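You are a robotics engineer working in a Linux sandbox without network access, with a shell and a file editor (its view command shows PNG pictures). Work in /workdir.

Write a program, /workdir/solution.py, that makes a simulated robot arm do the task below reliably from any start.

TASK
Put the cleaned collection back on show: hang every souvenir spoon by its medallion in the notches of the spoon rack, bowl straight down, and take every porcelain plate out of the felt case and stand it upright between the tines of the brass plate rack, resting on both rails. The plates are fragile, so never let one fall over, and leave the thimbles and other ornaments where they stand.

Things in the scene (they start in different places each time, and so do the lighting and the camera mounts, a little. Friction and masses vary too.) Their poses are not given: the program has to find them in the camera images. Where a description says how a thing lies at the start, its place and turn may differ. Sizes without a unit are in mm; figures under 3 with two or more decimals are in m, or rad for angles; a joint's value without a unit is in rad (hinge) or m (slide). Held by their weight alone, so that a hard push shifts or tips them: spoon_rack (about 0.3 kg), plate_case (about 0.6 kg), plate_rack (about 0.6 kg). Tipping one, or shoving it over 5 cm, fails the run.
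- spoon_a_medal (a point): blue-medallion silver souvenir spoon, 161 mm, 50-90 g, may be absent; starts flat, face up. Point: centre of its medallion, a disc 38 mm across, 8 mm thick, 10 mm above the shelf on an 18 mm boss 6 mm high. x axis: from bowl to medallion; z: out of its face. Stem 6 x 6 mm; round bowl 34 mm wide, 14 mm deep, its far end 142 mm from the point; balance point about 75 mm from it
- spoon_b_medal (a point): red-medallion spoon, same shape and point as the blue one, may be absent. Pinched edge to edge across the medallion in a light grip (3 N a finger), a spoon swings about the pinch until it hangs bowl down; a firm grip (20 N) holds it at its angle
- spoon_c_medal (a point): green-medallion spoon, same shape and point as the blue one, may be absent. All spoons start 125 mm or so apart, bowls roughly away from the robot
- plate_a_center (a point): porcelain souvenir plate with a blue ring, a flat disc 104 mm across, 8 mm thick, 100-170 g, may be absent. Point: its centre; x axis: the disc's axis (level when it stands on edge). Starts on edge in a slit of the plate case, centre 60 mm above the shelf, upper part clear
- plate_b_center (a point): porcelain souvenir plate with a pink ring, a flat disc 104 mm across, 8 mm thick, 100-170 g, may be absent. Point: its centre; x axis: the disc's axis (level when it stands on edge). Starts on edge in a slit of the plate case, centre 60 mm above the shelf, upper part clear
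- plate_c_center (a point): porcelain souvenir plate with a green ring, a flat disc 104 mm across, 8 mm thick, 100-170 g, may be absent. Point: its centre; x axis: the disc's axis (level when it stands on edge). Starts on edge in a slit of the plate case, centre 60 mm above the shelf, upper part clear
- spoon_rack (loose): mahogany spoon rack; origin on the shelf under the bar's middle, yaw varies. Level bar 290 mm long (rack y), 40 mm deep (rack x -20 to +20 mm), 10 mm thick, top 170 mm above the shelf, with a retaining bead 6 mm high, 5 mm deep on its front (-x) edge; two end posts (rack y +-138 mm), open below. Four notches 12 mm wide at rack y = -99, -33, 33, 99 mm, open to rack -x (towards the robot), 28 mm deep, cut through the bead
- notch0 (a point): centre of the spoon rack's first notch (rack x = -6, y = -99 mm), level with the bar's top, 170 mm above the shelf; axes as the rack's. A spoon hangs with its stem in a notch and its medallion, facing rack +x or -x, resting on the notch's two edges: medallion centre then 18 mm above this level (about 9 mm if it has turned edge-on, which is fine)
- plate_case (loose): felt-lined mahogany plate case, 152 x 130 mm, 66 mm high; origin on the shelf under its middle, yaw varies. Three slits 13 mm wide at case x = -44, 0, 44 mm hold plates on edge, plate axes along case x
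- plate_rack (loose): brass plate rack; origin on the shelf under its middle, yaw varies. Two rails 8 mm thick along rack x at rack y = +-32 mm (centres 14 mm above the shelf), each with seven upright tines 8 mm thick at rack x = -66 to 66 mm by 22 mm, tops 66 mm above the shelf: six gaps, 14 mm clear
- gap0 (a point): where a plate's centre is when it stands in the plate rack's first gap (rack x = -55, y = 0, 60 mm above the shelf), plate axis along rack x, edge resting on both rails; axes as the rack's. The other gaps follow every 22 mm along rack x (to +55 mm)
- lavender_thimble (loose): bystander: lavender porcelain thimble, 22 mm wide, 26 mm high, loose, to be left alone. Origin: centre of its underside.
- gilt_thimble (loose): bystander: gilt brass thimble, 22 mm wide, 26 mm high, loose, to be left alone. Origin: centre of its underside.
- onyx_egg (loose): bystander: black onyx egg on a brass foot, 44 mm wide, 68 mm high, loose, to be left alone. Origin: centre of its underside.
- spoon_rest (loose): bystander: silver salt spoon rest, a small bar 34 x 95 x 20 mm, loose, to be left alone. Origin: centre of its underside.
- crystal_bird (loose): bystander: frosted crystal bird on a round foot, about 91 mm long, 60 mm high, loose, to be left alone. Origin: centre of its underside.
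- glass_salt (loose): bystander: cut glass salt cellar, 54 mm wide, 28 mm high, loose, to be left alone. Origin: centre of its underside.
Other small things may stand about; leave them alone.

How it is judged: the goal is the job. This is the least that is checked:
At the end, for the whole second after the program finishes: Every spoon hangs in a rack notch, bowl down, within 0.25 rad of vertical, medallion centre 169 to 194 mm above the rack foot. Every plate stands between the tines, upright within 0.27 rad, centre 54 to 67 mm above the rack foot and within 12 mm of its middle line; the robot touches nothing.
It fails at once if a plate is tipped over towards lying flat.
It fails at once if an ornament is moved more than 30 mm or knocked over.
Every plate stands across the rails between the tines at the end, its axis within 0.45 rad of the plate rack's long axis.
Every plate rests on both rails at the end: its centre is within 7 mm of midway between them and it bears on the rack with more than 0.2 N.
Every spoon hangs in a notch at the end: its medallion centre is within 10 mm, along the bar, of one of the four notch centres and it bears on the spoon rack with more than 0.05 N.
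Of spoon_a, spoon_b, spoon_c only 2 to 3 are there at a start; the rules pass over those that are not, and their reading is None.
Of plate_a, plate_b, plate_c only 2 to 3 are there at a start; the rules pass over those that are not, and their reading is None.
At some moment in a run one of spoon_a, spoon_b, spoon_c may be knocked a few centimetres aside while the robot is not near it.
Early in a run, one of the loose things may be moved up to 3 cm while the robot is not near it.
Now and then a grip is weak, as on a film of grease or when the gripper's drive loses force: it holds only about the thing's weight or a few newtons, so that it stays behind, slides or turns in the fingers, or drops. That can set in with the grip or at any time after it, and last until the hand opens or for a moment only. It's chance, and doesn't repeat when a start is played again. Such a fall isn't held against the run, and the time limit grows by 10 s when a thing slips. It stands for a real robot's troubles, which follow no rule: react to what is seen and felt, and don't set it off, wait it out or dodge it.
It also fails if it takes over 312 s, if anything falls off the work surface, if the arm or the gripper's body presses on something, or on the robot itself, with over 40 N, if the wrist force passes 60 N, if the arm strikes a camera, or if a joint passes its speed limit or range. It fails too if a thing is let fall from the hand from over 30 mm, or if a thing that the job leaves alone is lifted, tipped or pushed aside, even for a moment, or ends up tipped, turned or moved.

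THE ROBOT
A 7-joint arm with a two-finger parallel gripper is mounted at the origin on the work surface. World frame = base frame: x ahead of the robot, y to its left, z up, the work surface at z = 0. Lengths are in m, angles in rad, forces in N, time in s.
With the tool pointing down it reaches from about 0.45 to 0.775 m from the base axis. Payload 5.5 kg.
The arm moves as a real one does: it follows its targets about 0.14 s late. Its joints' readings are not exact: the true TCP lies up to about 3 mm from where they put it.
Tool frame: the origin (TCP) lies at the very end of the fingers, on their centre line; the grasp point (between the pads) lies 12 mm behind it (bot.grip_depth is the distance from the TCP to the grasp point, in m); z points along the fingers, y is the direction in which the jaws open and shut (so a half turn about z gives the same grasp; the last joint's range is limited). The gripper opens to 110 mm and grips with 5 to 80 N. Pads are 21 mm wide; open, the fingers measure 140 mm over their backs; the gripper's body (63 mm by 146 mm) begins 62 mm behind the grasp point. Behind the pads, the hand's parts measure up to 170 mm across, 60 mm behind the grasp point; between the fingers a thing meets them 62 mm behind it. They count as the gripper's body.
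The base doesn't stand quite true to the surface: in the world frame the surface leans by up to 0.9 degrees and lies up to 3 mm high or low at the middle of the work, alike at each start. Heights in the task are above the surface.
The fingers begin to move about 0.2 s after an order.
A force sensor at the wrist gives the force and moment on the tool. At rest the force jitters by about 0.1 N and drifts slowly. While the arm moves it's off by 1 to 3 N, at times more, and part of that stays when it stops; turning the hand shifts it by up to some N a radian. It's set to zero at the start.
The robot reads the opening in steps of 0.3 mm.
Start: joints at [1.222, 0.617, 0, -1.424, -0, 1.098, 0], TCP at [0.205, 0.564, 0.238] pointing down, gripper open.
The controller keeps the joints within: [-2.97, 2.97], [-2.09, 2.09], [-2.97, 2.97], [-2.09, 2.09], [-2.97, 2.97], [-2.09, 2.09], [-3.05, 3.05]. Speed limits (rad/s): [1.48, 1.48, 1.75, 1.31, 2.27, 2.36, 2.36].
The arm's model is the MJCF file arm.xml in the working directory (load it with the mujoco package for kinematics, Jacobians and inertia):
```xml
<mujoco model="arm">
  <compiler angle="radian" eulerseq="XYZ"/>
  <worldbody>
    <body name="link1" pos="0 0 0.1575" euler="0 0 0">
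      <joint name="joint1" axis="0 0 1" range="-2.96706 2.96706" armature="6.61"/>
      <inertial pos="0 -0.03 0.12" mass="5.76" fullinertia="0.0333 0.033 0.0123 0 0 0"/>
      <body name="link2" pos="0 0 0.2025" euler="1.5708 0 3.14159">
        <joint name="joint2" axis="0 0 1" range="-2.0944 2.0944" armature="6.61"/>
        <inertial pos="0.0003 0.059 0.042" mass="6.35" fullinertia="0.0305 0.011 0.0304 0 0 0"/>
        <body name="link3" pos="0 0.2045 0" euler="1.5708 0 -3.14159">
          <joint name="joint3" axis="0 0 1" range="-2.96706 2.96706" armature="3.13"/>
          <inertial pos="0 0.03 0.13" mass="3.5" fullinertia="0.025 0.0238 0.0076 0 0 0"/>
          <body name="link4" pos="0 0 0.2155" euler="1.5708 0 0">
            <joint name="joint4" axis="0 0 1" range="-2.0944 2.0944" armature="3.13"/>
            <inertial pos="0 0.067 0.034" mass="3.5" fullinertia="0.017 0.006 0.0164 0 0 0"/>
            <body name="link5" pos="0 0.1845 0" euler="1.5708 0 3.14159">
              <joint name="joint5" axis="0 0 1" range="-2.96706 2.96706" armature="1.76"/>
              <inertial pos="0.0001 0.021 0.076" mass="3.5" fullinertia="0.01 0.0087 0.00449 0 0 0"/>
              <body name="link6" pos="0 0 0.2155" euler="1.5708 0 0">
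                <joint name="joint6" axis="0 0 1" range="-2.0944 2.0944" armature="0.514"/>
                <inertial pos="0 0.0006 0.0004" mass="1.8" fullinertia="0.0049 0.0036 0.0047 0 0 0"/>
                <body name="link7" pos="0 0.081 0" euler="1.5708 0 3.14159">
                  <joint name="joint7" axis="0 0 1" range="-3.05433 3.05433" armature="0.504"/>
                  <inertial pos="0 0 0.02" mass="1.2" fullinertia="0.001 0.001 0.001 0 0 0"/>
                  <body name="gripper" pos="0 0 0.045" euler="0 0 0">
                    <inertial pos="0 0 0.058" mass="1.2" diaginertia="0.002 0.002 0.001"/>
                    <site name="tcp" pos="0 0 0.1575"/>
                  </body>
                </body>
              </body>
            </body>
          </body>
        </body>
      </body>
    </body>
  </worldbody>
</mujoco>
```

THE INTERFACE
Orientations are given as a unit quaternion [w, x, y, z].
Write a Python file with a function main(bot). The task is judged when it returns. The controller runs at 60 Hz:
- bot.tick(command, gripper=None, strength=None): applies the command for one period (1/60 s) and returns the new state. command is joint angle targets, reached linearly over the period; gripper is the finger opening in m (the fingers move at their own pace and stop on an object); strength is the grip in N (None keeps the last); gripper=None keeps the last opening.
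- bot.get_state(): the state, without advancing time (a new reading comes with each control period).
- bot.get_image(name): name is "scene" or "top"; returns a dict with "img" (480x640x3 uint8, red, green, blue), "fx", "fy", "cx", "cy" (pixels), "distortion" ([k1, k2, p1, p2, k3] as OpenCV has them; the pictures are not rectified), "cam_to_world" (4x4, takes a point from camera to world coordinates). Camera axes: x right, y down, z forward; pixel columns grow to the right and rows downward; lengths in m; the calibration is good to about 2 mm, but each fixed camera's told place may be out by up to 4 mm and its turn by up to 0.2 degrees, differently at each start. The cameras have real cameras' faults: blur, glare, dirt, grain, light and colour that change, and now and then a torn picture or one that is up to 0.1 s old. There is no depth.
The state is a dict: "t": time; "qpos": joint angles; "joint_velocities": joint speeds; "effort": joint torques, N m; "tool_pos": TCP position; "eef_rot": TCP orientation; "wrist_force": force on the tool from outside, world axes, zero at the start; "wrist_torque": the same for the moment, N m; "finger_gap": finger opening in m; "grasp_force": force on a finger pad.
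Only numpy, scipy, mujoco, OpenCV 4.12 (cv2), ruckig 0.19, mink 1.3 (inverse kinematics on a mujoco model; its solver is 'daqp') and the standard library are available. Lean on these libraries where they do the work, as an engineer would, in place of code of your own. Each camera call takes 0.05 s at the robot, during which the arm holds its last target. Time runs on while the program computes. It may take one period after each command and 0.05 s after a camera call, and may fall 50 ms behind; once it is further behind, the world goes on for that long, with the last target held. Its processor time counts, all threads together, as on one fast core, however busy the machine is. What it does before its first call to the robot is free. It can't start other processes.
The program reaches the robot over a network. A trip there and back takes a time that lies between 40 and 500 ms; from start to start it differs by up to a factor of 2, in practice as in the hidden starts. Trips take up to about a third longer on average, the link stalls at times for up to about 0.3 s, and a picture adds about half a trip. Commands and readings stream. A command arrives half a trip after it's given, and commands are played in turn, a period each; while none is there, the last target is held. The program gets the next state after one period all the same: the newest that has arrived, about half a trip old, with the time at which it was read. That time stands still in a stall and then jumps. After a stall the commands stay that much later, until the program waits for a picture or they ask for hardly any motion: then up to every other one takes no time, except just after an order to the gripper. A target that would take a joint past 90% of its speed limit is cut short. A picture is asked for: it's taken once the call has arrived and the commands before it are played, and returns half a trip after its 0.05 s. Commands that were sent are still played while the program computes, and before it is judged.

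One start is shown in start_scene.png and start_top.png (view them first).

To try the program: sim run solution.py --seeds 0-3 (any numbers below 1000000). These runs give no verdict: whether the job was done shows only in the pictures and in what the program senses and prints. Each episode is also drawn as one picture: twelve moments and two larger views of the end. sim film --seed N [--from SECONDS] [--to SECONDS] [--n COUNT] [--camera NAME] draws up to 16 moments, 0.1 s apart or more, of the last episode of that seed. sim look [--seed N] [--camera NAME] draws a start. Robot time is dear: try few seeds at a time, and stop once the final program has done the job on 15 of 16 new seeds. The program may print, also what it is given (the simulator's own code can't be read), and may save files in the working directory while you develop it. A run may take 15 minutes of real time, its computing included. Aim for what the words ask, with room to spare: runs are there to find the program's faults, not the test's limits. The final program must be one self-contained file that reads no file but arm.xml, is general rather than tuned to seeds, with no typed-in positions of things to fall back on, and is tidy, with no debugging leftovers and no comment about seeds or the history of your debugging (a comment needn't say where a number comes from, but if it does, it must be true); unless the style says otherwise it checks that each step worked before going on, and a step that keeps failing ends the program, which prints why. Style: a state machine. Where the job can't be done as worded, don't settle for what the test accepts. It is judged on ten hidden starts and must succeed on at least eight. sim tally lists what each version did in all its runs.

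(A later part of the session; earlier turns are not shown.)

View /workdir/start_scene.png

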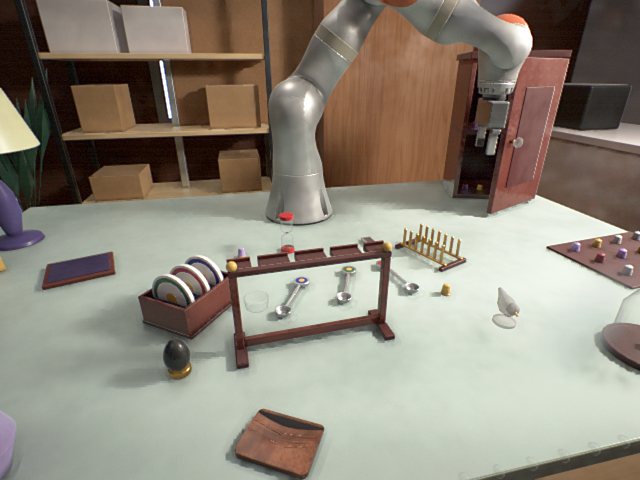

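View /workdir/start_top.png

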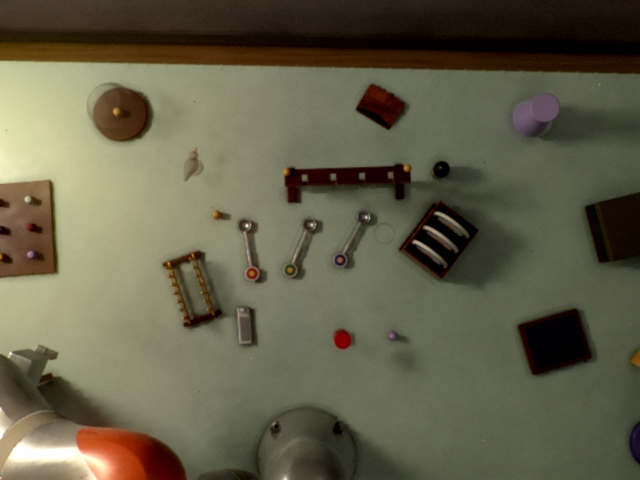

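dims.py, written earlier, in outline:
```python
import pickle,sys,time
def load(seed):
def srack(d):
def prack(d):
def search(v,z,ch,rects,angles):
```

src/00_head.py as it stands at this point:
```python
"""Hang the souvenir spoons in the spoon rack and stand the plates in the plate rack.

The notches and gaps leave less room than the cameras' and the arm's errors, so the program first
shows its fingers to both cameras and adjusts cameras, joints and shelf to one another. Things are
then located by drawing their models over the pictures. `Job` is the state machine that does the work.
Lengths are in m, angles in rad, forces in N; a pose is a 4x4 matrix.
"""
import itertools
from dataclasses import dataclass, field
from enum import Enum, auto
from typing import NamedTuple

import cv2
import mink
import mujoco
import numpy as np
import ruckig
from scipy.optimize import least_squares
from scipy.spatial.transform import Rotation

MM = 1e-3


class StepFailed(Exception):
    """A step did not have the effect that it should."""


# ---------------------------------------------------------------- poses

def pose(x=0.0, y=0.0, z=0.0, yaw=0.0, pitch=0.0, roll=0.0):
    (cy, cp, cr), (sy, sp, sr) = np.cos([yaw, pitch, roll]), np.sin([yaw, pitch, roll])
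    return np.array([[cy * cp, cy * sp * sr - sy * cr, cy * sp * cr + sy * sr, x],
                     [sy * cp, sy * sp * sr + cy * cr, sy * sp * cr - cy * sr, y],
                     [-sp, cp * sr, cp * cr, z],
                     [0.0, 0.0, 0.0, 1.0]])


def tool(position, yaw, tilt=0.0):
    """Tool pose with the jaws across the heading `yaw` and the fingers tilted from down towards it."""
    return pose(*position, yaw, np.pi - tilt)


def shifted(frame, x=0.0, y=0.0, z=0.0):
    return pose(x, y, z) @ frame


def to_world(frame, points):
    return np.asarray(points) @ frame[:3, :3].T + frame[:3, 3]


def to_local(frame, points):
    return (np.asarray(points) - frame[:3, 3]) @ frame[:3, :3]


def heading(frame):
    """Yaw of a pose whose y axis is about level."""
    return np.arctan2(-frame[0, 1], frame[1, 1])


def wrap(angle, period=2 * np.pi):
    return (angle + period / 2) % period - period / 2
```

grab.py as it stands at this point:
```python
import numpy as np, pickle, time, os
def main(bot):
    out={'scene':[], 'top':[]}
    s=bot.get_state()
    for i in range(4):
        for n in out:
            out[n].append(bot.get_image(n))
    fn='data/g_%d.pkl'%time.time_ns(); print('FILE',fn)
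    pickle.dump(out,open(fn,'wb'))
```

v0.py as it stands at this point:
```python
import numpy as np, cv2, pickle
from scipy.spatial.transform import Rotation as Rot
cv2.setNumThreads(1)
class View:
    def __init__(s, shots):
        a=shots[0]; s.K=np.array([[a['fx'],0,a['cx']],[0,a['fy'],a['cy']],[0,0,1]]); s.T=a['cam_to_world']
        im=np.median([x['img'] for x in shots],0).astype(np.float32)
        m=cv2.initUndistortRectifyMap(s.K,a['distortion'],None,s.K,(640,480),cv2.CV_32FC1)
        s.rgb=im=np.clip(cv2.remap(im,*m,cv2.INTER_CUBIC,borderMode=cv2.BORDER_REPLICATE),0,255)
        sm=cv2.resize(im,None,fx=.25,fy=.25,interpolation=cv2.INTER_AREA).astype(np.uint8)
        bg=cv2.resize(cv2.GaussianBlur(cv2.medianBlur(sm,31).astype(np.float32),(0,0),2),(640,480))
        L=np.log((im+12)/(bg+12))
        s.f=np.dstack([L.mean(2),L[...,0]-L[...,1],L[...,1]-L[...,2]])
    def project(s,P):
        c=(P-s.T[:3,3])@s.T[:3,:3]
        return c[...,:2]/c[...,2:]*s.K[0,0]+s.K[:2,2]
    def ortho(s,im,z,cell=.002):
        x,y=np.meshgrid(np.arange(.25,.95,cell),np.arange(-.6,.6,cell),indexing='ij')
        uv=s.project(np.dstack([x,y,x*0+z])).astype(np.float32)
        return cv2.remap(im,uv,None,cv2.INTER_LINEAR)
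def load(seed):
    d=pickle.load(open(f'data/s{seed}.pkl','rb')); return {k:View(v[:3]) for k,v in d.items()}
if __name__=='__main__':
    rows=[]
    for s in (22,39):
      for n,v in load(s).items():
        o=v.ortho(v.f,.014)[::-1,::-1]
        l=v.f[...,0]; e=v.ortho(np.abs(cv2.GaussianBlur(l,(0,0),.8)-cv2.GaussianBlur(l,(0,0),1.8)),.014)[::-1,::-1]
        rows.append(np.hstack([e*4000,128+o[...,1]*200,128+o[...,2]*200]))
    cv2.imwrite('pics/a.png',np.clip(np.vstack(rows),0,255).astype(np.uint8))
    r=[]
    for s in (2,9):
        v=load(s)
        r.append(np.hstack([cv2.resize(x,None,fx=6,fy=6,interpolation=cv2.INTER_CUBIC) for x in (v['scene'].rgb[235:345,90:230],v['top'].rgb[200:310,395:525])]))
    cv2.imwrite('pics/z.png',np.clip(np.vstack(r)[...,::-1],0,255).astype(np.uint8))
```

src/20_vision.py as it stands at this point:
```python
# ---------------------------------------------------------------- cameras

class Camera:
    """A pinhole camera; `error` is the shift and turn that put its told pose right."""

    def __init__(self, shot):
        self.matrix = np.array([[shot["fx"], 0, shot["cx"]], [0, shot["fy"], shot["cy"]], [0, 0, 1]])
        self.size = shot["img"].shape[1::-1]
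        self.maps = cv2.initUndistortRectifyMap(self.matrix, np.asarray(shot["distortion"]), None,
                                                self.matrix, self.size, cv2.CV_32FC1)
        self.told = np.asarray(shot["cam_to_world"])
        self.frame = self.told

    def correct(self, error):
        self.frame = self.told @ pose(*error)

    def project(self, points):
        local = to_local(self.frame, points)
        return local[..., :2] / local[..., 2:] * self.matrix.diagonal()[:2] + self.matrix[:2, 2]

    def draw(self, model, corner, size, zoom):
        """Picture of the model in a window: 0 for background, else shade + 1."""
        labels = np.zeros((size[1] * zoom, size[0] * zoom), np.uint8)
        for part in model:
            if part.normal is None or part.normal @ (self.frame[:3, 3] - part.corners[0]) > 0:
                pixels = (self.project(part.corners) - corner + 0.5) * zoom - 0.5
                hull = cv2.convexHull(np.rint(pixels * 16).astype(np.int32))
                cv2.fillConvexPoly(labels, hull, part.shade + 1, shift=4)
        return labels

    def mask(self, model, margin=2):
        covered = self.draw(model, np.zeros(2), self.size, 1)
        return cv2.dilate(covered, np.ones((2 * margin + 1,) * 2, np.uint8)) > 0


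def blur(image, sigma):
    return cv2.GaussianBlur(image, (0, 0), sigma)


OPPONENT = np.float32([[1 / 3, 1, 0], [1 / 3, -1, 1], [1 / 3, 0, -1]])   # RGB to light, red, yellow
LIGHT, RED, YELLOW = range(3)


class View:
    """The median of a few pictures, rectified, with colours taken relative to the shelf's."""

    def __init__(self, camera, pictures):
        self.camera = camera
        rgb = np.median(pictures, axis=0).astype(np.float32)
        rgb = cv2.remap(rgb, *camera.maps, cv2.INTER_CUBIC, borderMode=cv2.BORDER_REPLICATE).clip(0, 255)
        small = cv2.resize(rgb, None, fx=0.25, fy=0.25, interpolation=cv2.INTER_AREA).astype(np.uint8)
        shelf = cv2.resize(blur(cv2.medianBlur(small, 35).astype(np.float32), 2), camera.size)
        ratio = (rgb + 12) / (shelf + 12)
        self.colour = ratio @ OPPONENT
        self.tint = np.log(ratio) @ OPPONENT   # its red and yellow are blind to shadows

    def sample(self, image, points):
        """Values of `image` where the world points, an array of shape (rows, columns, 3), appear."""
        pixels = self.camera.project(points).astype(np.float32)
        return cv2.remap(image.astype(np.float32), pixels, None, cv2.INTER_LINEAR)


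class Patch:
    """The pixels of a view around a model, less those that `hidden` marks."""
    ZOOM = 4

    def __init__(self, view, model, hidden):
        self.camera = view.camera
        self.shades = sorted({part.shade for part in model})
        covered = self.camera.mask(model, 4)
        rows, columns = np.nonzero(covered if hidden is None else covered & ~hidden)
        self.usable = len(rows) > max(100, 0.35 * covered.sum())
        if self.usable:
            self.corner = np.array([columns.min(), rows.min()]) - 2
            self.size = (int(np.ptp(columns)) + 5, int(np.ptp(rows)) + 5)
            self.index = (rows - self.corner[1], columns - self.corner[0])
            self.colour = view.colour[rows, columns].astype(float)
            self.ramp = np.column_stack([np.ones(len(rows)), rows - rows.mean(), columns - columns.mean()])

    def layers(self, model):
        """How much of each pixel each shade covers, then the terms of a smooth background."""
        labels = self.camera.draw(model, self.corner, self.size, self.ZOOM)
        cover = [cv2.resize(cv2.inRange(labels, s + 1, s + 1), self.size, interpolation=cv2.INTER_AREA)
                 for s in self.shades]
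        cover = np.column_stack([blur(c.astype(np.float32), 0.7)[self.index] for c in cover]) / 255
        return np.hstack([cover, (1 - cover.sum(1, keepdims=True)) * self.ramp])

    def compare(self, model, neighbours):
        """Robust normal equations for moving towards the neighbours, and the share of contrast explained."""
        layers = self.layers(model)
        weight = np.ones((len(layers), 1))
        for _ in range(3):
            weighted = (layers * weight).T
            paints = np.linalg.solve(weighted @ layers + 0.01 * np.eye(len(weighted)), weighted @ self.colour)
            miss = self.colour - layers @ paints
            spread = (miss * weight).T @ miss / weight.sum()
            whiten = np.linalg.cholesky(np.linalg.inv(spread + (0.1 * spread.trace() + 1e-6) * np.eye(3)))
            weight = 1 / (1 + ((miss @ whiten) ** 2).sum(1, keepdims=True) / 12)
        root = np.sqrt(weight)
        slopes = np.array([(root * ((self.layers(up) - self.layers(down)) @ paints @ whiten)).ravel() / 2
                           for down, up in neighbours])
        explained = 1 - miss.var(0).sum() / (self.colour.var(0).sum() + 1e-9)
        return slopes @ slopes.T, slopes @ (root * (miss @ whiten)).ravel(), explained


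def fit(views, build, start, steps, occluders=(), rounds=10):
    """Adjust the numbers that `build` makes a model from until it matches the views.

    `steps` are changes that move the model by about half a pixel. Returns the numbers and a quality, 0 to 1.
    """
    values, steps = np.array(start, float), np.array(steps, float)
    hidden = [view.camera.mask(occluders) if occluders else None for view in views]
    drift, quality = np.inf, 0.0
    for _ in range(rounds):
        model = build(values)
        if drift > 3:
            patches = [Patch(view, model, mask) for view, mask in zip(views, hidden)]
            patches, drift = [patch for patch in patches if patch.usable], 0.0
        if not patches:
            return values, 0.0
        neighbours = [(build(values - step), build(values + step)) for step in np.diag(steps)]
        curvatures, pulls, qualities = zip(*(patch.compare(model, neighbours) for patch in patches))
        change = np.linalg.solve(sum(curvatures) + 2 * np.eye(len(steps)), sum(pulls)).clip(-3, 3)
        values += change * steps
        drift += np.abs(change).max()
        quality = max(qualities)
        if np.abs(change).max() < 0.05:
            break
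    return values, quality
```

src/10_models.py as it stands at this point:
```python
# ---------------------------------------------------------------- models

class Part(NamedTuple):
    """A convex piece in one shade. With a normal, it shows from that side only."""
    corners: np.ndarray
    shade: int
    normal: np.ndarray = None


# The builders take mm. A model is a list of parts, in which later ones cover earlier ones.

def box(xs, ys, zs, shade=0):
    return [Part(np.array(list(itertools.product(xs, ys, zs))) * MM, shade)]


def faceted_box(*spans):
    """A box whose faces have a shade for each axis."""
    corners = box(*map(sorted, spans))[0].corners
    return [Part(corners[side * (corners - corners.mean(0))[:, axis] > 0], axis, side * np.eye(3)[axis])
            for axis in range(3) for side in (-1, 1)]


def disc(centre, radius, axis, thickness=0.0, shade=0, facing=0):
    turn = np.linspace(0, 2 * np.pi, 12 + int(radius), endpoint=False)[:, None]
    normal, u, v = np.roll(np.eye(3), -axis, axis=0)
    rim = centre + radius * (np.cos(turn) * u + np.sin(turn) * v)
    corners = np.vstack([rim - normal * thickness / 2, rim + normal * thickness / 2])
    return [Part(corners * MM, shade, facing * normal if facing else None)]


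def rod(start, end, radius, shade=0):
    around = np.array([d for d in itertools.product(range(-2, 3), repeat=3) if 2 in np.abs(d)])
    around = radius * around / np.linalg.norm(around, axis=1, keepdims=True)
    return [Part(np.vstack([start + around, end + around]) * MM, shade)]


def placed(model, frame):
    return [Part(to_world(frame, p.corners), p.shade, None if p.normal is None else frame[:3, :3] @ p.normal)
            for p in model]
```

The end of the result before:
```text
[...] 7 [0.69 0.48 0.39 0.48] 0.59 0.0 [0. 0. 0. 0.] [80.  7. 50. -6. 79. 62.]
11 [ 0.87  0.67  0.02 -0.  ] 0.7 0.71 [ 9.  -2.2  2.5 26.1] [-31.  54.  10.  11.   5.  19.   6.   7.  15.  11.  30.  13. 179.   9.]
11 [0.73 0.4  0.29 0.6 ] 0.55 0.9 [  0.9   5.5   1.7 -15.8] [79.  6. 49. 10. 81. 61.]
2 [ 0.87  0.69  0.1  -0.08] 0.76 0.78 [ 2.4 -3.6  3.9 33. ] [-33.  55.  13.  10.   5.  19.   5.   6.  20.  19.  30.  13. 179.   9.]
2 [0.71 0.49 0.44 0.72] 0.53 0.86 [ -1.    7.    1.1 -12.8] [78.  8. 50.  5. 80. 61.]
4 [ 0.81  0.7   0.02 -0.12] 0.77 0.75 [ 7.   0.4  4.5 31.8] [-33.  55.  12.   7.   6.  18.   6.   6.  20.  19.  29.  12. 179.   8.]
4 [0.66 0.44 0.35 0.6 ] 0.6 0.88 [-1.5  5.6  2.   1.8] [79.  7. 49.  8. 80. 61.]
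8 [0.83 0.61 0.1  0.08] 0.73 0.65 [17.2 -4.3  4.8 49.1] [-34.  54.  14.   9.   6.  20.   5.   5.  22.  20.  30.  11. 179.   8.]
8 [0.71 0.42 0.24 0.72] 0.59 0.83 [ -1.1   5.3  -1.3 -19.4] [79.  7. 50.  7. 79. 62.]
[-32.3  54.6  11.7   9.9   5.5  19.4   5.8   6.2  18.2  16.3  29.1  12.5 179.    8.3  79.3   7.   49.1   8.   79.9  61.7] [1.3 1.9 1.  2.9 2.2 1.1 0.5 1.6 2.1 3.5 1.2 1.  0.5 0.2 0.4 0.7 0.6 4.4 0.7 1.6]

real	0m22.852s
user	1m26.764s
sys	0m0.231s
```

```bash
cd /workdir; cat > src/50_arm.py <<'E'
# ---------------------------------------------------------------- arm

class Kinematics:
    """Forward and inverse kinematics in terms of the joints' readings, which are out by `offsets`."""
    RANGE = np.array([2.97, 2.09, 2.97, 2.09, 2.97, 2.09, 3.05]) - 0.03

    def __init__(self):
        model = mujoco.MjModel.from_xml_path("arm.xml")
        self.configuration = mink.Configuration(model)
        self.reach = mink.FrameTask("tcp", "site", position_cost=1.0, orientation_cost=0.3, lm_damping=0.3)
        self.elbow_up = mink.PostureTask(model, cost=0.1 * np.eye(7)[2])
        self.elbow_up.set_target(np.zeros(7))
        self.offsets = np.zeros(7)

    def forward(self, joints):
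        self.configuration.update(joints + self.offsets)
        return self.configuration.get_transform_frame_to_world("tcp", "site").as_matrix()

    def inverse(self, frame, seed=None):
        """Joint angles for a tool pose, or None if it is out of reach."""
        if seed is None:
            bearing = np.arctan2(frame[1, 3], frame[0, 3])
            seed = np.array([bearing, 0.7, 0, -1.4, 0, 1.0, wrap(bearing - heading(frame))])
        self.configuration.update(seed + self.offsets)
        self.reach.set_target(mink.SE3.from_matrix(frame))
        for _ in range(25):
            step = mink.solve_ik(self.configuration, [self.reach, self.elbow_up], 1.0, "daqp", 1e-6, limits=[])
            self.configuration.integrate_inplace(step, 1.0)
            if np.abs(self.reach.compute_error(self.configuration)).max() < 5e-5:
                joints = self.configuration.q - self.offsets
                bent = joints[3] < -0.3 and joints[5] > 0.15
                return joints if bent and (np.abs(joints) < self.RANGE).all() else None
        return None


class Arm:
    """Smooth moves, the gripper and the wrist force."""
    PERIOD = 1 / 60
    JOINT_SPEED = 0.7 * np.array([1.48, 1.48, 1.75, 1.31, 2.27, 2.36, 2.36])

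    def __init__(self, bot, kinematics):
        self.bot, self.kinematics = bot, kinematics
        self.state = bot.get_state()
        self.target = np.array(self.state["qpos"])
        self.forces = deque([self.state["wrist_force"]], maxlen=60)

    @property
    def frame(self):
        """The commanded tool pose."""
        return self.kinematics.forward(self.target)

    @property
    def measured(self):
        return self.kinematics.forward(self.state["qpos"])

    @property
    def gap(self):
        return self.state["finger_gap"]

    def force(self, samples=4):
        return np.mean(list(self.forces)[-samples:], axis=0)

    def tick(self, **gripper):
        self.state = self.bot.tick(self.target, **gripper)
        self.forces.append(self.state["wrist_force"])

    def wait(self, seconds):
        """Hold still until the readings have advanced by that long."""
        until = self.state["t"] + seconds
        while self.state["t"] < until:
            self.tick()

    def settle(self, tolerance=4e-4):
        until = self.state["t"] + 1.5
        while np.abs(self.state["qpos"] - self.target).max() > tolerance and self.state["t"] < until:
            self.tick()

    def grip(self, opening, strength):
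        """Order the fingers and wait until they have come to rest."""
        self.tick(gripper=opening, strength=strength)
        self.wait(0.45)
        for _ in range(20):
            before = self.gap
            self.wait(0.12)
            arrived = abs(self.gap - opening) < 1 * MM or (self.gap > opening and self.state["grasp_force"] > 0.2)
            if arrived and abs(self.gap - before) < 0.4 * MM:
                break

    def follow(self, knots, length, speed, guard=None):
        """Run along evenly spaced joint knots. If `guard` fires, go back to where it did and return False."""
        spacing = np.linspace(0, 1, len(knots))
        path = CubicSpline(spacing, knots)
        duration = max((np.abs(path(spacing, 1)) / self.JOINT_SPEED).max(), length / speed, 0.01)
        request, timing = ruckig.InputParameter(1), ruckig.Trajectory(1)
        request.current_position, request.target_position = [0.0], [1.0]
        request.max_velocity, request.max_acceleration, request.max_jerk = [[k / duration] for k in (1, 3, 20)]
        ruckig.Ruckig(1).calculate(request, timing)
        for t in np.arange(self.PERIOD, timing.duration + 1.5, self.PERIOD):
            self.target = path(timing.at_time(min(t, timing.duration))[0][0])
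            self.tick()
            if guard and guard():
                self.follow([self.target, self.state["qpos"]], 0.0, speed)
                return False
            if t > timing.duration and np.abs(self.state["qpos"] - self.target).max() < 2e-3:
                break
        return True

    def solve(self, frame, seed=None):
        joints = self.kinematics.inverse(frame, seed)
        if joints is None:
            raise StepFailed(f"{frame[:3, 3].round(3)} is out of reach")
        return joints

    def swing(self, joints, speed=0.7, guard=None):
        """Move in joint space, which takes the hand round the base in an arc."""
        length = np.linalg.norm((self.kinematics.forward(joints) - self.frame)[:3, 3])
        return self.follow([self.target, joints], length, speed, guard)

    def line(self, goal, speed=0.25, guard=None):
        frames = between(self.frame, goal, 25 * MM)
        knots = [self.target]
        for frame in frames[1:]:
            knots.append(self.solve(frame, knots[-1]))
        return self.follow(knots, np.linalg.norm((goal - frames[0])[:3, 3]), speed, guard)

    def force_guard(self, limit):
        """A guard that fires when the wrist force has changed by `limit` from what it is now."""
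        rest = self.force(10)
        return lambda: np.linalg.norm(self.force() - rest) > limit


E
python - <<'E'
s=open('src/00_head.py').read()
s=s.replace("from dataclasses","from collections import Counter, deque\nfrom dataclasses").replace("from scipy.optimize","from scipy.interpolate import CubicSpline\nfrom scipy.optimize")
s+='''def between(start, end, spacing):
    """Poses along the straight way from start to end, both included."""
    turn = Rotation.from_matrix(start[:3, :3].T @ end[:3, :3]).as_rotvec()
    length = max(np.linalg.norm((end - start)[:3, 3]), 0.25 * np.linalg.norm(turn))
    shares = np.linspace(0, 1, 2 + int(length / spacing))
    frames = start + shares[:, None, None] * (end - start)
    frames[:, :3, :3] = start[:3, :3] @ Rotation.from_rotvec(np.outer(shares, turn)).as_matrix()
    return list(frames)


'''
open('src/00_head.py','w').write(s)
E
cat >> src/10_models.py <<'E'
NOTCHES = (-99, -33, 33, 99)
GAPS = (-55, -33, -11, 11, 33, 55)
SLITS = (-44, 0, 44)


def spoon_rack_model():
    model = box((7, 17), (-138, 138), (18, 30))
    for y in (-138, 138):
        model += box((-32, 56), (y - 11, y + 11), (0, 10), 1) + box((5, 19), (y - 6, y + 6), (10, 160))
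    model += box((8, 20), (-145, 145), (160, 170), 2)
    edges = [-145] + [y + side for y in NOTCHES for side in (-6, 6)] + [145]
    for ys in zip(edges[::2], edges[1::2]):
        model += box((-20, 8), ys, (160, 170), 2) + box((-20, -15), ys, (170, 176), 2)
    for y in (-138, 138):
        model += rod((12, y, 179), (12, y, 179), 8.5, 3)
    return model


def plate_rack_model():
    model = box((-86, -72), (-49, 49), (0, 10)) + box((72, 86), (-49, 49), (0, 10))
    for y in (-32, 32):
        model += rod((-80, y, 14), (80, y, 14), 4, 1)
    tines = list(itertools.product(range(-66, 67, 22), (-32, 32)))
    for x, y in tines:
        model += rod((x, y, 18), (x, y, 62), 4, 2)
    for x, y in tines:
        model += rod((x, y, 63), (x, y, 63), 3, 3)
    return model


def fingers_model(gap):
    inner = gap / MM / 2
    model = []
    for side in (-1, 1):
        model += box((-10.5, 10.5), (side * inner, side * (inner + 3)), (-30, 0), 3)
    for side in (-1, 1):
        model += faceted_box((-10.5, 10.5), (side * (inner + 3), side * (inner + 15)), (-64, 0))
    return model


SPOON_RACK, PLATE_RACK = spoon_rack_model(), plate_rack_model()


E
cat > e2.txt <<'E'
import pickle,time
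def main(bot):
    k=Kinematics(); a=Arm(bot,k); out=[]
    def snap(n): out.append((n,a.state,[bot.get_image(n) for _ in range(3)]))
    snap('scene');snap('top')
    a.tick(gripper=.05)
    for n,p,yaw,tilt in [('scene',(.42,.42,.14),-.6,0),('scene',(.6,.42,.14),-.7,0),('top',(.6,.42,.22),.6,.8),('scene',(.72,.22,.23),-.6,0),('scene',(.72,.05,.23),0,0),('top',(.78,0,.23),0,.8),
       ('scene',(.72,-.25,.23),0,0),('top',(.63,-.38,.22),-.55,.8),('scene',(.62,-.38,.14),.3,0),('scene',(.42,-.3,.14),0,0),('scene',(.5,-.15,.06),0,0),('scene',(.5,.15,.06),0,0)]:
        q=k.inverse(tool(p,yaw,tilt))
        if q is None: print('no',p);continue
        a.swing(q); a.settle(); snap(n)
    fn='data/g_%d.pkl'%time.time_ns(); print('FILE',fn)
    pickle.dump(out,open(fn,'wb'))
E
cat src/*.py e2.txt > exp2.py; sim run exp2.py --seeds 0,2,4 | tee log | awk '/^seed.*:/{s=$2; sub(":","",s)} /FILE/{print "mv",$2,"data/t"s".pkl"}' | sh; cat log
```

```text
seed 0: ran (21.29 s)
  peaks (forces smoothed over 0.04 s; joint_speed as a share of its limit): {'wrist_N': 7.16, 'joint_speed': 0.7}
  printed:
    no (0.6, 0.42, 0.22)
    no (0.78, 0, 0.23)
    no (0.63, -0.38, 0.22)
    FILE data/g_1799216145393298818.pkl
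seed 2: ran (22.58 s)
  peaks (forces smoothed over 0.04 s; joint_speed as a share of its limit): {'wrist_N': 4.71, 'joint_speed': 0.7}
  printed:
    no (0.6, 0.42, 0.22)
    no (0.78, 0, 0.23)
    no (0.63, -0.38, 0.22)
    FILE data/g_1799216143436524522.pkl
seed 4: ran (22.52 s)
  peaks (forces smoothed over 0.04 s; joint_speed as a share of its limit): {'wrist_N': 4.72, 'joint_speed': 0.7}
  printed:
    no (0.6, 0.42, 0.22)
    no (0.78, 0, 0.23)
    no (0.63, -0.38, 0.22)
    FILE data/g_1799216145295606721.pkl
seed 0 drawn, picture: /workdir/pics/film_54_0.png
seed 2 drawn, picture: /workdir/pics/film_54_2.png
seed 4 drawn, picture: /workdir/pics/film_54_4.png
3 run
```

```bash
cd /workdir; cat > src/30_calib.py <<'E'
# ---------------------------------------------------------------- calibration

def on_shelf(shelf, x, y, yaw=0.0):
    """Pose of a thing that stands on the shelf, whose own pose is `shelf`."""
    return shelf @ pose(x, y, 0, yaw)


class Sighting:
    """Where one camera sees a model, in that camera's frame, with a weight for each way it could be off."""
    STEPS = np.array([1 * MM] * 3 + [0.01] * 3)

    def __init__(self, view, model, frame, occluders=()):
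        self.camera = view.camera
        shift, self.quality = fit([view], lambda v: placed(model, shifted(frame, *v)), np.zeros(3),
                                  self.STEPS[:3], occluders, rounds=14)
        if not self.quality:
            return
        frame = shifted(frame, *shift)
        self.seen = np.linalg.inv(self.camera.frame) @ frame
        nearby = [[placed(model, frame @ pose(*(side * step))) for side in (-1, 1)] for step in np.diag(self.STEPS)]
        patch = Patch(view, placed(model, frame), self.camera.mask(occluders))
        if not patch.usable:
            self.quality = 0.0
            return
        curvature, pull, _ = patch.compare(placed(model, frame), nearby)
        spread = np.linalg.inv(curvature + 0.1 * np.eye(6))
        self.remainder = spread @ pull * self.STEPS
        # Neighbouring pixels err together, and apparent size is a poor guide to range.
        covariance = 10 * spread * np.outer(self.STEPS, self.STEPS) + np.diag((0.3 * self.STEPS) ** 2)
        ray = 0.01 * to_local(frame, self.camera.frame[:3, 3])
        covariance[:3, :3] += np.outer(ray, ray)
        self.weight = np.linalg.inv(np.linalg.cholesky(covariance))

    def misfit(self, frame):
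        """Weighted differences from a supposed pose; the first three depend on its position alone."""
        off = np.linalg.inv(self.camera.frame @ self.seen) @ frame
        return self.weight @ ([*off[:3, 3], off[1, 0], off[0, 2], off[2, 1]] - self.remainder)


def adjust(cameras, kinematics, hands, things):
    """Bundle adjustment. Corrects the cameras and the joints' offsets, and returns the shelf's pose.

    `hands` holds (joint readings, sighting of the fingers); `things` holds ((x, y, yaw), sightings).
    """
    expected = np.array(([2 * MM] * 3 + [0.002] * 3) * 2 + [0.0012] * 7 + [8 * MM, 0.012, 0.012]
                        + [20 * MM, 20 * MM, 0.1] * len(things))

    def apply(scaled):
        errors, kinematics.offsets, (height, pitch, roll), moves = np.split(scaled * expected, [12, 19, 22])
        for camera, error in zip(cameras, errors.reshape(2, 6)):
            camera.correct(error)
        return pose(z=height, pitch=pitch, roll=roll), moves.reshape(-1, 3)

    def misfits(scaled):
        shelf, moves = apply(scaled)
        rows = [scaled] + [sighting.misfit(kinematics.forward(joints))[:3] for joints, sighting in hands]
        for (place, sightings), move in zip(things, moves):
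            rows += [sighting.misfit(on_shelf(shelf, *(place + move))) for sighting in sightings]
        return np.concatenate(rows)

    return apply(least_squares(misfits, np.zeros(len(expected)), loss="soft_l1", f_scale=2, ftol=1e-3).x)[0]


E
cat > cal.py <<'E'
import glob
from dims import search,pickle,time
for f in sorted(glob.glob('src/*.py')): exec(open(f).read())
np.set_printoptions(linewidth=200,suppress=True,precision=2)
rows=[]
for seed in (0,2,4):
    d=pickle.load(open(f'data/t{seed}.pkl','rb'));k=Kinematics()
    C={n:Camera(s[0]) for n,_,s in d[:2]}
    V=[View(C[n],[x['img'] for x in s]) for n,_,s in d]
    b1=search(V[1],.17,[1],[(0,20,0,145,1)],np.arange(-.4,.4,.04))[1:]
    b2=search(V[1],.014,[1,2],[(72,84,0,46,(1,0)),(0,78,27,37,(.6,1))],np.arange(0,1.3,.06))[1:]
    P=[fit([V[1]],lambda p:placed(m,pose(p[0],p[1],0,p[2])),b,[.001,.001,.008])[0] for m,b in((SPOON_RACK,b1),(PLATE_RACK,b2))]
    occ=placed(SPOON_RACK,on_shelf(np.eye(4),*P[0]));H=[];row=[];t=time.time()
    for (n,s,_),v in zip(d[2:],V[2:]):
        F=k.forward(s['qpos']);m=fingers_model(s['finger_gap']);g=Sighting(v,m,F,occ)
        c=np.rint(v.camera.project(F[:3,3])).astype(int)-(35,45)
        im=cv2.resize(np.clip(v.colour[c[1]:c[1]+60,c[0]:c[0]+70,0]*180,0,255).astype(np.uint8),None,fx=3,fy=3,interpolation=cv2.INTER_CUBIC)
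        if g.quality:
            print(F[:3,3],round(g.quality,2),(g.seen[:3,3]-to_local(v.camera.frame,F[:3,3]))*1e3)
            cs=cv2.findContours(v.camera.draw(placed(m,v.camera.frame@g.seen),c,(70,60),3),0,1)[0];cv2.drawContours(im,cs,-1,255)
            if g.quality>.6:H.append((s['qpos'],g))
        row.append(im)
    rows.append(np.hstack(row));print('t',time.time()-t)
    sh=adjust(list(C.values()),k,H,[]);print(np.array([g.misfit(k.forward(q))[:3] for q,g in H]).T)
    for it in range(2):
        T=[(p,[g for g in (Sighting(v,m,on_shelf(sh,*p),o) for v in V[:2]) if g.quality]) for p,m,o in zip(P,(SPOON_RACK,PLATE_RACK),((),occ))]
        sh=adjust(list(C.values()),k,H,T)
        print('t',time.time()-t,'shelf',sh[2,:2]*1e3,on_shelf(sh,.55,0)[2,3]*1e3,'joints',k.offsets*1e3)
    for p,gs in T:
        for g in gs: print(round(g.quality,2),g.misfit(on_shelf(sh,*p)))
    for c in C.values():
        e=np.linalg.inv(c.told)@c.frame;print(e[:3,3]*1e3,Rotation.from_matrix(e[:3,:3]).as_rotvec()*1e3)
cv2.imwrite('pics/a.png',np.vstack(rows))
E
export OMP_NUM_THREADS=1 OPENBLAS_NUM_THREADS=1;python cal.py
```

View /workdir/pics/a.png

```text
[0.42 0.42 0.14] 0.31 [ 0.52 -5.18 -1.91]
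[0.6  0.42 0.14] 0.36 [ 0.12 -8.28 -3.4 ]
[0.72 0.22 0.23] 0.55 [ 1.23 -6.4   3.33]
[0.72 0.05 0.23] 0.48 [-1.99 -5.68  0.87]
[ 0.72 -0.25  0.23] 0.32 [-5.76 -4.87  3.8 ]
[ 0.62 -0.38  0.14] 0.43 [ 0.72 -5.16 -9.82]
[ 0.42 -0.3   0.14] 0.57 [-4.61 -6.82  1.42]
[ 0.5  -0.15  0.06] 0.29 [-1.67 -5.58 -3.49]
[0.5  0.15 0.06] 0.43 [ 1.48 -4.7   3.49]
t 0.5732014179229736
[]
t 1.1323964595794678 shelf [-2.44  4.41] 5.180591200243888 joints [-0. -0. -0.  0.  0. -0.  0.]
t 1.6720952987670898 shelf [-2.5   5.63] 5.118780426870079 joints [-0. -0.  0.  0. -0.  0.  0.]
0.74 [ 0.35  2.89  2.88 -0.91  5.07  1.07]
0.86 [-0.59  2.66  1.96 -0.41  0.49  1.59]
0.81 [ 1.21 10.19  0.57  1.22  2.02 -3.01]
0.64 [ 0.79 -1.59  9.58 -0.69  1.11 -2.65]
[1.5  1.17 0.92] [-1.25  2.79  4.45]
[ 1.49 -0.07 -1.06] [ 0.52 -0.11 -2.75]
[0.42 0.42 0.14] 0.36 [ 2.94 -1.82  2.14]
[0.6  0.42 0.14] 0.36 [-0.43 -1.43 -3.7 ]
[0.72 0.22 0.23] 0.59 [ 2.98 -1.52  6.83]
[0.72 0.05 0.23] 0.55 [ 1.48 -0.76 11.09]
[ 0.72 -0.25  0.23] 0.57 [-3.07  0.44  8.05]
[ 0.62 -0.38  0.14] 0.24 [ 5.26  4.67 -9.36]
[ 0.42 -0.3   0.14] 0.7 [-0.13  1.59  0.35]
[ 0.5  -0.15  0.06] 0.48 [ 0.4   1.85 -1.28]
[0.5  0.15 0.06] 0.4 [ 2.85 -1.28  3.78]
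t 0.5091557502746582
[[-0.08]
 [ 0.08]
 [-0.15]]
t 1.002948522567749 shelf [-1.77  2.98] 2.095468463989825 joints [ 0.26  0.25  0.28 -0.28  0.1   0.09 -0.  ]
t 1.5816538333892822 shelf [-1.74  4.42] 2.0294213730567643 joints [ 0.25  0.24  0.26 -0.26  0.09  0.08 -0.  ]
0.77 [ 0.81  3.6   1.41 -0.24  4.83  0.19]
0.85 [ 0.21  1.57  4.02 -0.56  1.2   1.61]
0.87 [ 3.04  9.01  0.13 -0.84  4.64 -1.73]
0.55 [ 1.01 -4.37  6.93 -0.39  0.86 -0.1 ]
[-0.04  0.07 -0.34] [-0.1   0.9   5.12]
[ 1.48  0.38 -0.69] [-0.09 -0.13 -2.67]
[0.42 0.42 0.14] 0.36 [ 1.32 -6.72  1.82]
[0.6  0.42 0.14] 0.35 [-0.69 -5.71 -1.6 ]
[0.72 0.22 0.23] 0.55 [-0.26 -5.07  1.21]
[0.72 0.05 0.23] 0.65 [ 0.21 -4.49 10.45]
[ 0.72 -0.25  0.23] 0.56 [-5.   -3.85  6.93]
[ 0.62 -0.38  0.14] 0.24 [  3.86  -0.8  -12.17]
[ 0.42 -0.3   0.14] 0.76 [-4.08 -4.23  2.66]
[ 0.5  -0.15  0.06] 0.23 [-1.16 -0.26 -3.22]
[0.5  0.15 0.06] 0.46 [ 1.75 -2.02  5.1 ]
t 0.516838788986206
[[-2.16 -0.62]
 [-0.38  0.5 ]
 [ 0.17  0.24]]
t 1.2303266525268555 shelf [-4.74  5.18] -0.5430739468904153 joints [ 0.12 -0.14 -0.02  0.14  0.05 -0.06  0.  ]
t 1.9623680114746094 shelf [-5.06  5.48] -0.38562205144444894 joints [ 0.12 -0.1  -0.01  0.11  0.05 -0.05  0.  ]
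0.74 [ -0.73 -13.22   9.36  -4.16   2.32   2.23]
0.85 [ -1.66  -5.2  -13.16   0.46  -3.05   4.27]
0.87 [-0.02 -8.01  0.95 -2.31 -2.45  2.39]
0.61 [-1.29  7.23 -4.76 -1.39 -4.51 -1.61]
[-0.16  2.4   1.66] [-2.72  3.14  2.56]
[ 0.38 -1.27 -1.26] [ 2.55 -1.63 -4.46]
```

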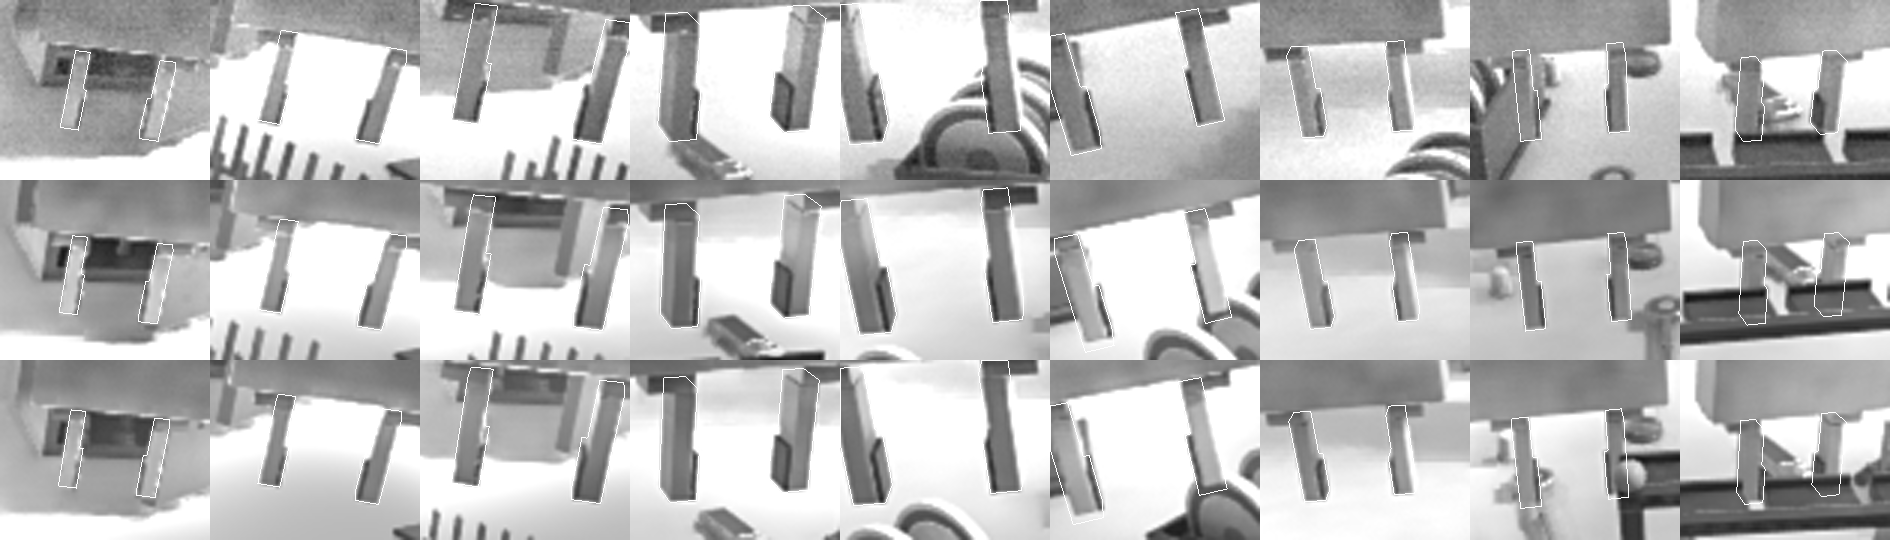

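```bash
cd /workdir; cat > ed.py <<'E'
def ed(f,*pairs):
    p='src/'+f+'.py' if '.' not in f else f; s=open(p).read()
    for a,b in zip(pairs[::2],pairs[1::2]):
        assert s.count(a)==1,(f,s.count(a),a); s=s.replace(a,b)
    open(p,'w').write(s)
E
python - <<'E'
from ed import ed
ed('20_vision','''shelf's."""

    def __init__(self, camera, pictures):
        self.camera = camera
''','''shelf's.

    A view of the hand takes as `backdrop` an earlier one that shows what lies behind the hand.
    """

    def __init__(self, camera, pictures, backdrop=None):
        self.camera, self.backdrop = camera, backdrop
''','''        small = cv2.resize(rgb, None, fx=0.25, fy=0.25, interpolation=cv2.INTER_AREA).astype(np.uint8)
        shelf = cv2.resize(blur(cv2.medianBlur(small, 35).astype(np.float32), 2), camera.size)
        ratio = (rgb + 12) / (shelf + 12)
''','''        if backdrop:
            self.bare = backdrop.bare
        else:
            small = cv2.resize(rgb, None, fx=0.25, fy=0.25, interpolation=cv2.INTER_AREA).astype(np.uint8)
            self.bare = cv2.resize(blur(cv2.medianBlur(small, 35).astype(np.float32), 4), camera.size)
        ratio = (rgb + 12) / (self.bare + 12)
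''','''            self.ramp = np.column_stack([np.ones(len(rows)), rows - rows.mean(), columns - columns.mean()])
''','''            behind = [view.backdrop.colour[rows, columns]] if view.backdrop else []
            self.ground = np.column_stack([np.ones(len(rows)), rows - rows.mean(), columns - columns.mean(), *behind])
''','* self.ramp]','* self.ground]','of a smooth background','of the background',
'''        explained = 1 - miss.var(0).sum() / (self.colour.var(0).sum() + 1e-9)
''','''        contrast = self.colour - self.ground @ np.linalg.lstsq(self.ground, self.colour, rcond=None)[0]
        explained = max(0.0, 1 - miss.var(0).sum() / (contrast.var(0).sum() + 1e-9))
''')
ed('10_models','def faceted_box(*spans):','def faceted_box(*spans, shade=0):','> 0], axis, side','> 0], shade + axis, side','(-30, 0), 3)','(-30, 0))',
'''    for side in (-1, 1):
        model += faceted_box((-10.5, 10.5), (side * (inner + 3), side * (inner + 15)), (-64, 0))''','''    for side, shade in ((-1, 1), (1, 4)):
        model += faceted_box((-10.5, 10.5), (side * (inner + 3), side * (inner + 15)), (-60, 0), shade=shade)''',
'plate_rack_model()\n\n','plate_rack_model()\nKNUCKLES = box((-16, 16), (-85, 85), (-160, -52))\n\n')
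ed('30_calib','''    return apply(least_squares(misfits, np.zeros(len(expected)), loss="soft_l1", f_scale=2, ftol=1e-3).x)[0]
''','''    rough = least_squares(misfits, np.zeros(len(expected)), method="lm", ftol=1e-2).x
    return apply(least_squares(misfits, rough, loss="soft_l1", f_scale=1.5, ftol=1e-4, max_nfev=15).x)[0]
''')
ed('cal.py',"for n,_,s in d]\n","for n,_,s in d[:2]];V+=[View(C[n],[x['img'] for x in s],V[0]) for n,_,s in d[2:]]\n","m,F,occ)","m,F,occ+placed(KNUCKLES,F))",">.6",">.5",
"        row.append(im)","""            def fm(d):
                i=s['finger_gap']*500;m=[]
                for e in(-1,1): m+=box((-d[0],d[0]),(e*(i+d[5]),e*(i+d[1])),(-d[2],0))
                for e,h in((-1,1),(1,4)): m+=faceted_box((-d[3],d[3]),(e*(i+d[1]),e*(i+d[4])),(-60,0),shade=h)
                return m
            G=v.camera.frame@g.seen;G[:3,3]=to_world(v.camera.frame,g.seen[:3,3]/g.seen[2,3]*to_local(v.camera.frame,F[:3,3])[2])
            print('    ',*fit([v],lambda d:placed(fm(d),shifted(G,0,*d[6:])),[10.5,3,30,10.5,15,0,0,0],[.7]*6+[.001]*2,occ+placed(KNUCKLES,F),20))
        row.append(im)""")
E
export OMP_NUM_THREADS=1 OPENBLAS_NUM_THREADS=1;python cal.py
```

```text
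[0.42 0.42 0.14] 0.48 [ 0.45 -7.43 -3.47]
     [10.76  3.87 29.5   5.78 15.34  0.39  0.   -0.  ] 0.49996329390284444
[0.6  0.42 0.14] 0.88 [ 5.81 -7.15  8.26]
     [ 7.2   3.37 26.42  7.09 14.12  1.74  0.   -0.  ] 0.9337958774202104
[0.72 0.22 0.23] 0.86 [ 4.86 -7.04 11.98]
     [ 6.23  3.75 27.92  5.92 14.65  0.97  0.   -0.  ] 0.9145255786848105
[0.72 0.05 0.23] 0.88 [-1.08 -6.26  6.58]
     [10.19  3.51 26.06 10.07 14.3   0.85  0.   -0.  ] 0.9134246821746861
[ 0.72 -0.25  0.23] 0.83 [-5.73 -5.76  4.51]
     [ 9.15  3.75 27.16  7.26 14.99  0.42 -0.   -0.  ] 0.8726276512697712
[ 0.62 -0.38  0.14] 0.83 [-4.46 -5.91  0.39]
     [ 7.8   2.45 27.77  7.78 14.51  1.15 -0.   -0.  ] 0.8689863565265328
[ 0.42 -0.3   0.14] 0.75 [-3.55 -6.7  -0.97]
     [ 9.13  3.91 27.1   8.23 14.83  1.12 -0.   -0.  ] 0.7907125533234964
[ 0.5  -0.15  0.06] 0.79 [-2.85 -5.86  0.34]
     [ 7.75  2.35 30.34  8.79 14.09  1.15 -0.   -0.  ] 0.8322409818786389
[0.5  0.15 0.06] 0.87 [ 1.62 -6.25  9.48]
     [10.47  2.41 25.34  9.07 14.55  1.28  0.   -0.  ] 0.8891275301469355
t 2.371859550476074
[[-1.7  -2.18 -1.78 -1.28 -0.68 -0.44 -0.38 -1.75]
 [-0.31  0.12  0.27  0.85 -0.1   0.49 -0.39 -0.75]
 [-0.14  0.2  -0.2  -0.39  0.34  0.37 -0.13  0.69]]
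t 2.919969081878662 shelf [-2.1   5.81] 0.6942104798230301 joints [-2.07 -0.87 -0.32  1.85 -0.66 -0.73  0.  ]
t 3.5253169536590576 shelf [-3.04  6.27] 0.5026670548448171 joints [-2.07 -0.86 -0.31  1.86 -0.66 -0.75  0.  ]
0.73 [ 0.24  7.36  1.97 -1.09  6.51 -0.02]
0.85 [ 0.05  5.17  5.38 -1.36  0.97  0.96]
0.79 [ 1.78 19.02 -0.72  0.35  4.54 -5.18]
0.57 [ 2.16 -8.35 14.24 -0.05  4.3  -0.94]
[1.55 3.1  1.57] [-3.67 -0.66  0.84]
[ 2.18  0.33 -0.44] [-0.04  0.92 -6.47]
[0.42 0.42 0.14] 0.82 [ 0.29 -1.23 -3.28]
     [ 9.09  3.43 25.03  9.69 14.95  1.8   0.   -0.  ] 0.8458638271477725
[0.6  0.42 0.14] 0.86 [11.   -2.23 17.22]
     [ 8.46  3.57 25.77  9.03 13.95  1.11  0.   -0.  ] 0.9321446914668333
[0.72 0.22 0.23] 0.86 [ 6.15 -2.27 14.  ]
     [ 7.19  4.17 24.11  7.31 14.19  0.79  0.   -0.  ] 0.9233112843059521
[0.72 0.05 0.23] 0.88 [ 1.7  -1.11 12.64]
     [10.18  3.53 25.77  9.31 14.11  0.43  0.   -0.  ] 0.9383909682945546
[ 0.72 -0.25  0.23] 0.9 [-3.12  0.01  8.21]
     [10.32  3.45 25.77  9.22 14.31  0.38 -0.   -0.  ] 0.9426538192426746
[ 0.62 -0.38  0.14] 0.79 [ 0.41  0.74 -0.39]
     [ 4.58  3.38 30.8   4.81 14.43  0.9  -0.   -0.  ] 0.9068528340449427
[ 0.42 -0.3   0.14] 0.87 [-1.32  0.8   3.14]
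     [ 9.51  3.84 25.69  8.89 14.34  0.84 -0.   -0.  ] 0.9319213429859935
[ 0.5  -0.15  0.06] 0.89 [-0.75  1.12  6.11]
     [ 7.39  3.56 28.33  7.71 14.28  0.9   0.   -0.  ] 0.9554707748916385
t 1.7325160503387451
[[ 0.3  -2.09 -2.26 -2.29 -1.22  0.1  -0.41 -0.59]
 [-0.67 -0.03  0.38  0.11  0.48 -0.65  0.7  -0.1 ]
 [ 0.64 -0.14 -0.02  0.32 -0.02 -0.53  0.16 -0.61]]
t 2.358269691467285 shelf [-2.09  4.16] 2.6506035459881137 joints [-1.1  -0.12 -0.51  1.3  -0.4  -0.41  0.  ]
t 3.0299012660980225 shelf [-2.45  5.7 ] 2.088974819321085 joints [-1.08 -0.13 -0.51  1.33 -0.39 -0.42 -0.  ]
0.77 [ 0.97  6.89 -0.02 -0.18  6.06 -0.05]
0.84 [ 0.77  1.87  7.51 -1.12  2.39  1.35]
0.83 [ 4.02 14.98 -0.04 -1.77  7.09 -2.55]
0.5 [ 1.69 -8.56 10.04 -0.61  2.3   0.78]
[ 0.46 -0.3  -0.83] [ 0.08 -1.65  3.55]
[ 1.54  0.64 -0.44] [-0.59  0.39 -4.14]
[0.42 0.42 0.14] 0.69 [-0.73 -6.31 -1.77]
     [12.77  3.19 31.24 10.59 15.21  0.57  0.   -0.  ] 0.6928493188281739
[0.6  0.42 0.14] 0.85 [12.55 -6.18 23.55]
     [ 9.89  3.76 23.54 11.81 13.35  1.89  0.    0.  ] 0.9289584818142093
[0.72 0.22 0.23] 0.85 [ 4.17 -5.66 12.36]
     [ 9.29  4.03 21.95  9.01 13.98  1.33  0.   -0.  ] 0.90446495726224
[0.72 0.05 0.23] 0.9 [-0.3  -4.76  7.86]
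     [ 9.85  3.43 25.6   9.58 14.15  0.58  0.   -0.  ] 0.9485290738917922
[ 0.72 -0.25  0.23] 0.9 [-4.96 -3.92  7.47]
     [10.09  3.77 26.1   9.03 14.45  0.51 -0.   -0.  ] 0.9365615796074982
[ 0.62 -0.38  0.14] 0.79 [-3.4  -3.9   0.83]
     [ 5.35  3.69 29.92  5.92 14.32  1.05 -0.   -0.  ] 0.9052601776986513
[ 0.42 -0.3   0.14] 0.9 [-7.73 -4.53 12.71]
     [ 9.04  3.46 26.02  8.2  14.37  0.93 -0.   -0.  ] 0.9395025059740353
[ 0.5  -0.15  0.06] 0.81 [-1.   -2.78 -4.06]
     [ 6.36  1.59 27.86 10.97 14.92  0.16 -0.    0.  ] 0.8403787978525021
t 2.030311107635498
[[-0.06 -3.3  -2.18 -1.63 -1.86 -0.8  -1.82  0.42]
 [ 0.2  -0.42  0.15  0.34 -0.46  0.9   0.36 -0.69]
 [ 0.54  0.7  -0.64 -0.12  0.19  0.13  0.09 -1.15]]
t 2.676025629043579 shelf [-5.75  5.  ] -0.45251838515322773 joints [-0.73 -0.95 -0.23  1.21 -0.34 -0.29 -0.  ]
t 3.286785364151001 shelf [-6.08  4.95] -0.0391725391614829 joints [-0.73 -0.89 -0.23  1.17 -0.34 -0.28  0.  ]
0.74 [ -0.72 -10.82   8.96  -3.94   2.7    1.74]
0.85 [ -1.81  -3.9  -11.13  -0.28  -2.25   3.8 ]
0.83 [-0.07 -3.38  0.64 -2.85 -0.82  1.6 ]
0.57 [-0.63  5.04 -1.02 -1.48 -2.6  -1.57]
[0.64 2.53 1.03] [-1.95  0.79  2.46]
[ 0.49 -1.24 -1.25] [ 2.11 -1.1  -6.14]
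```

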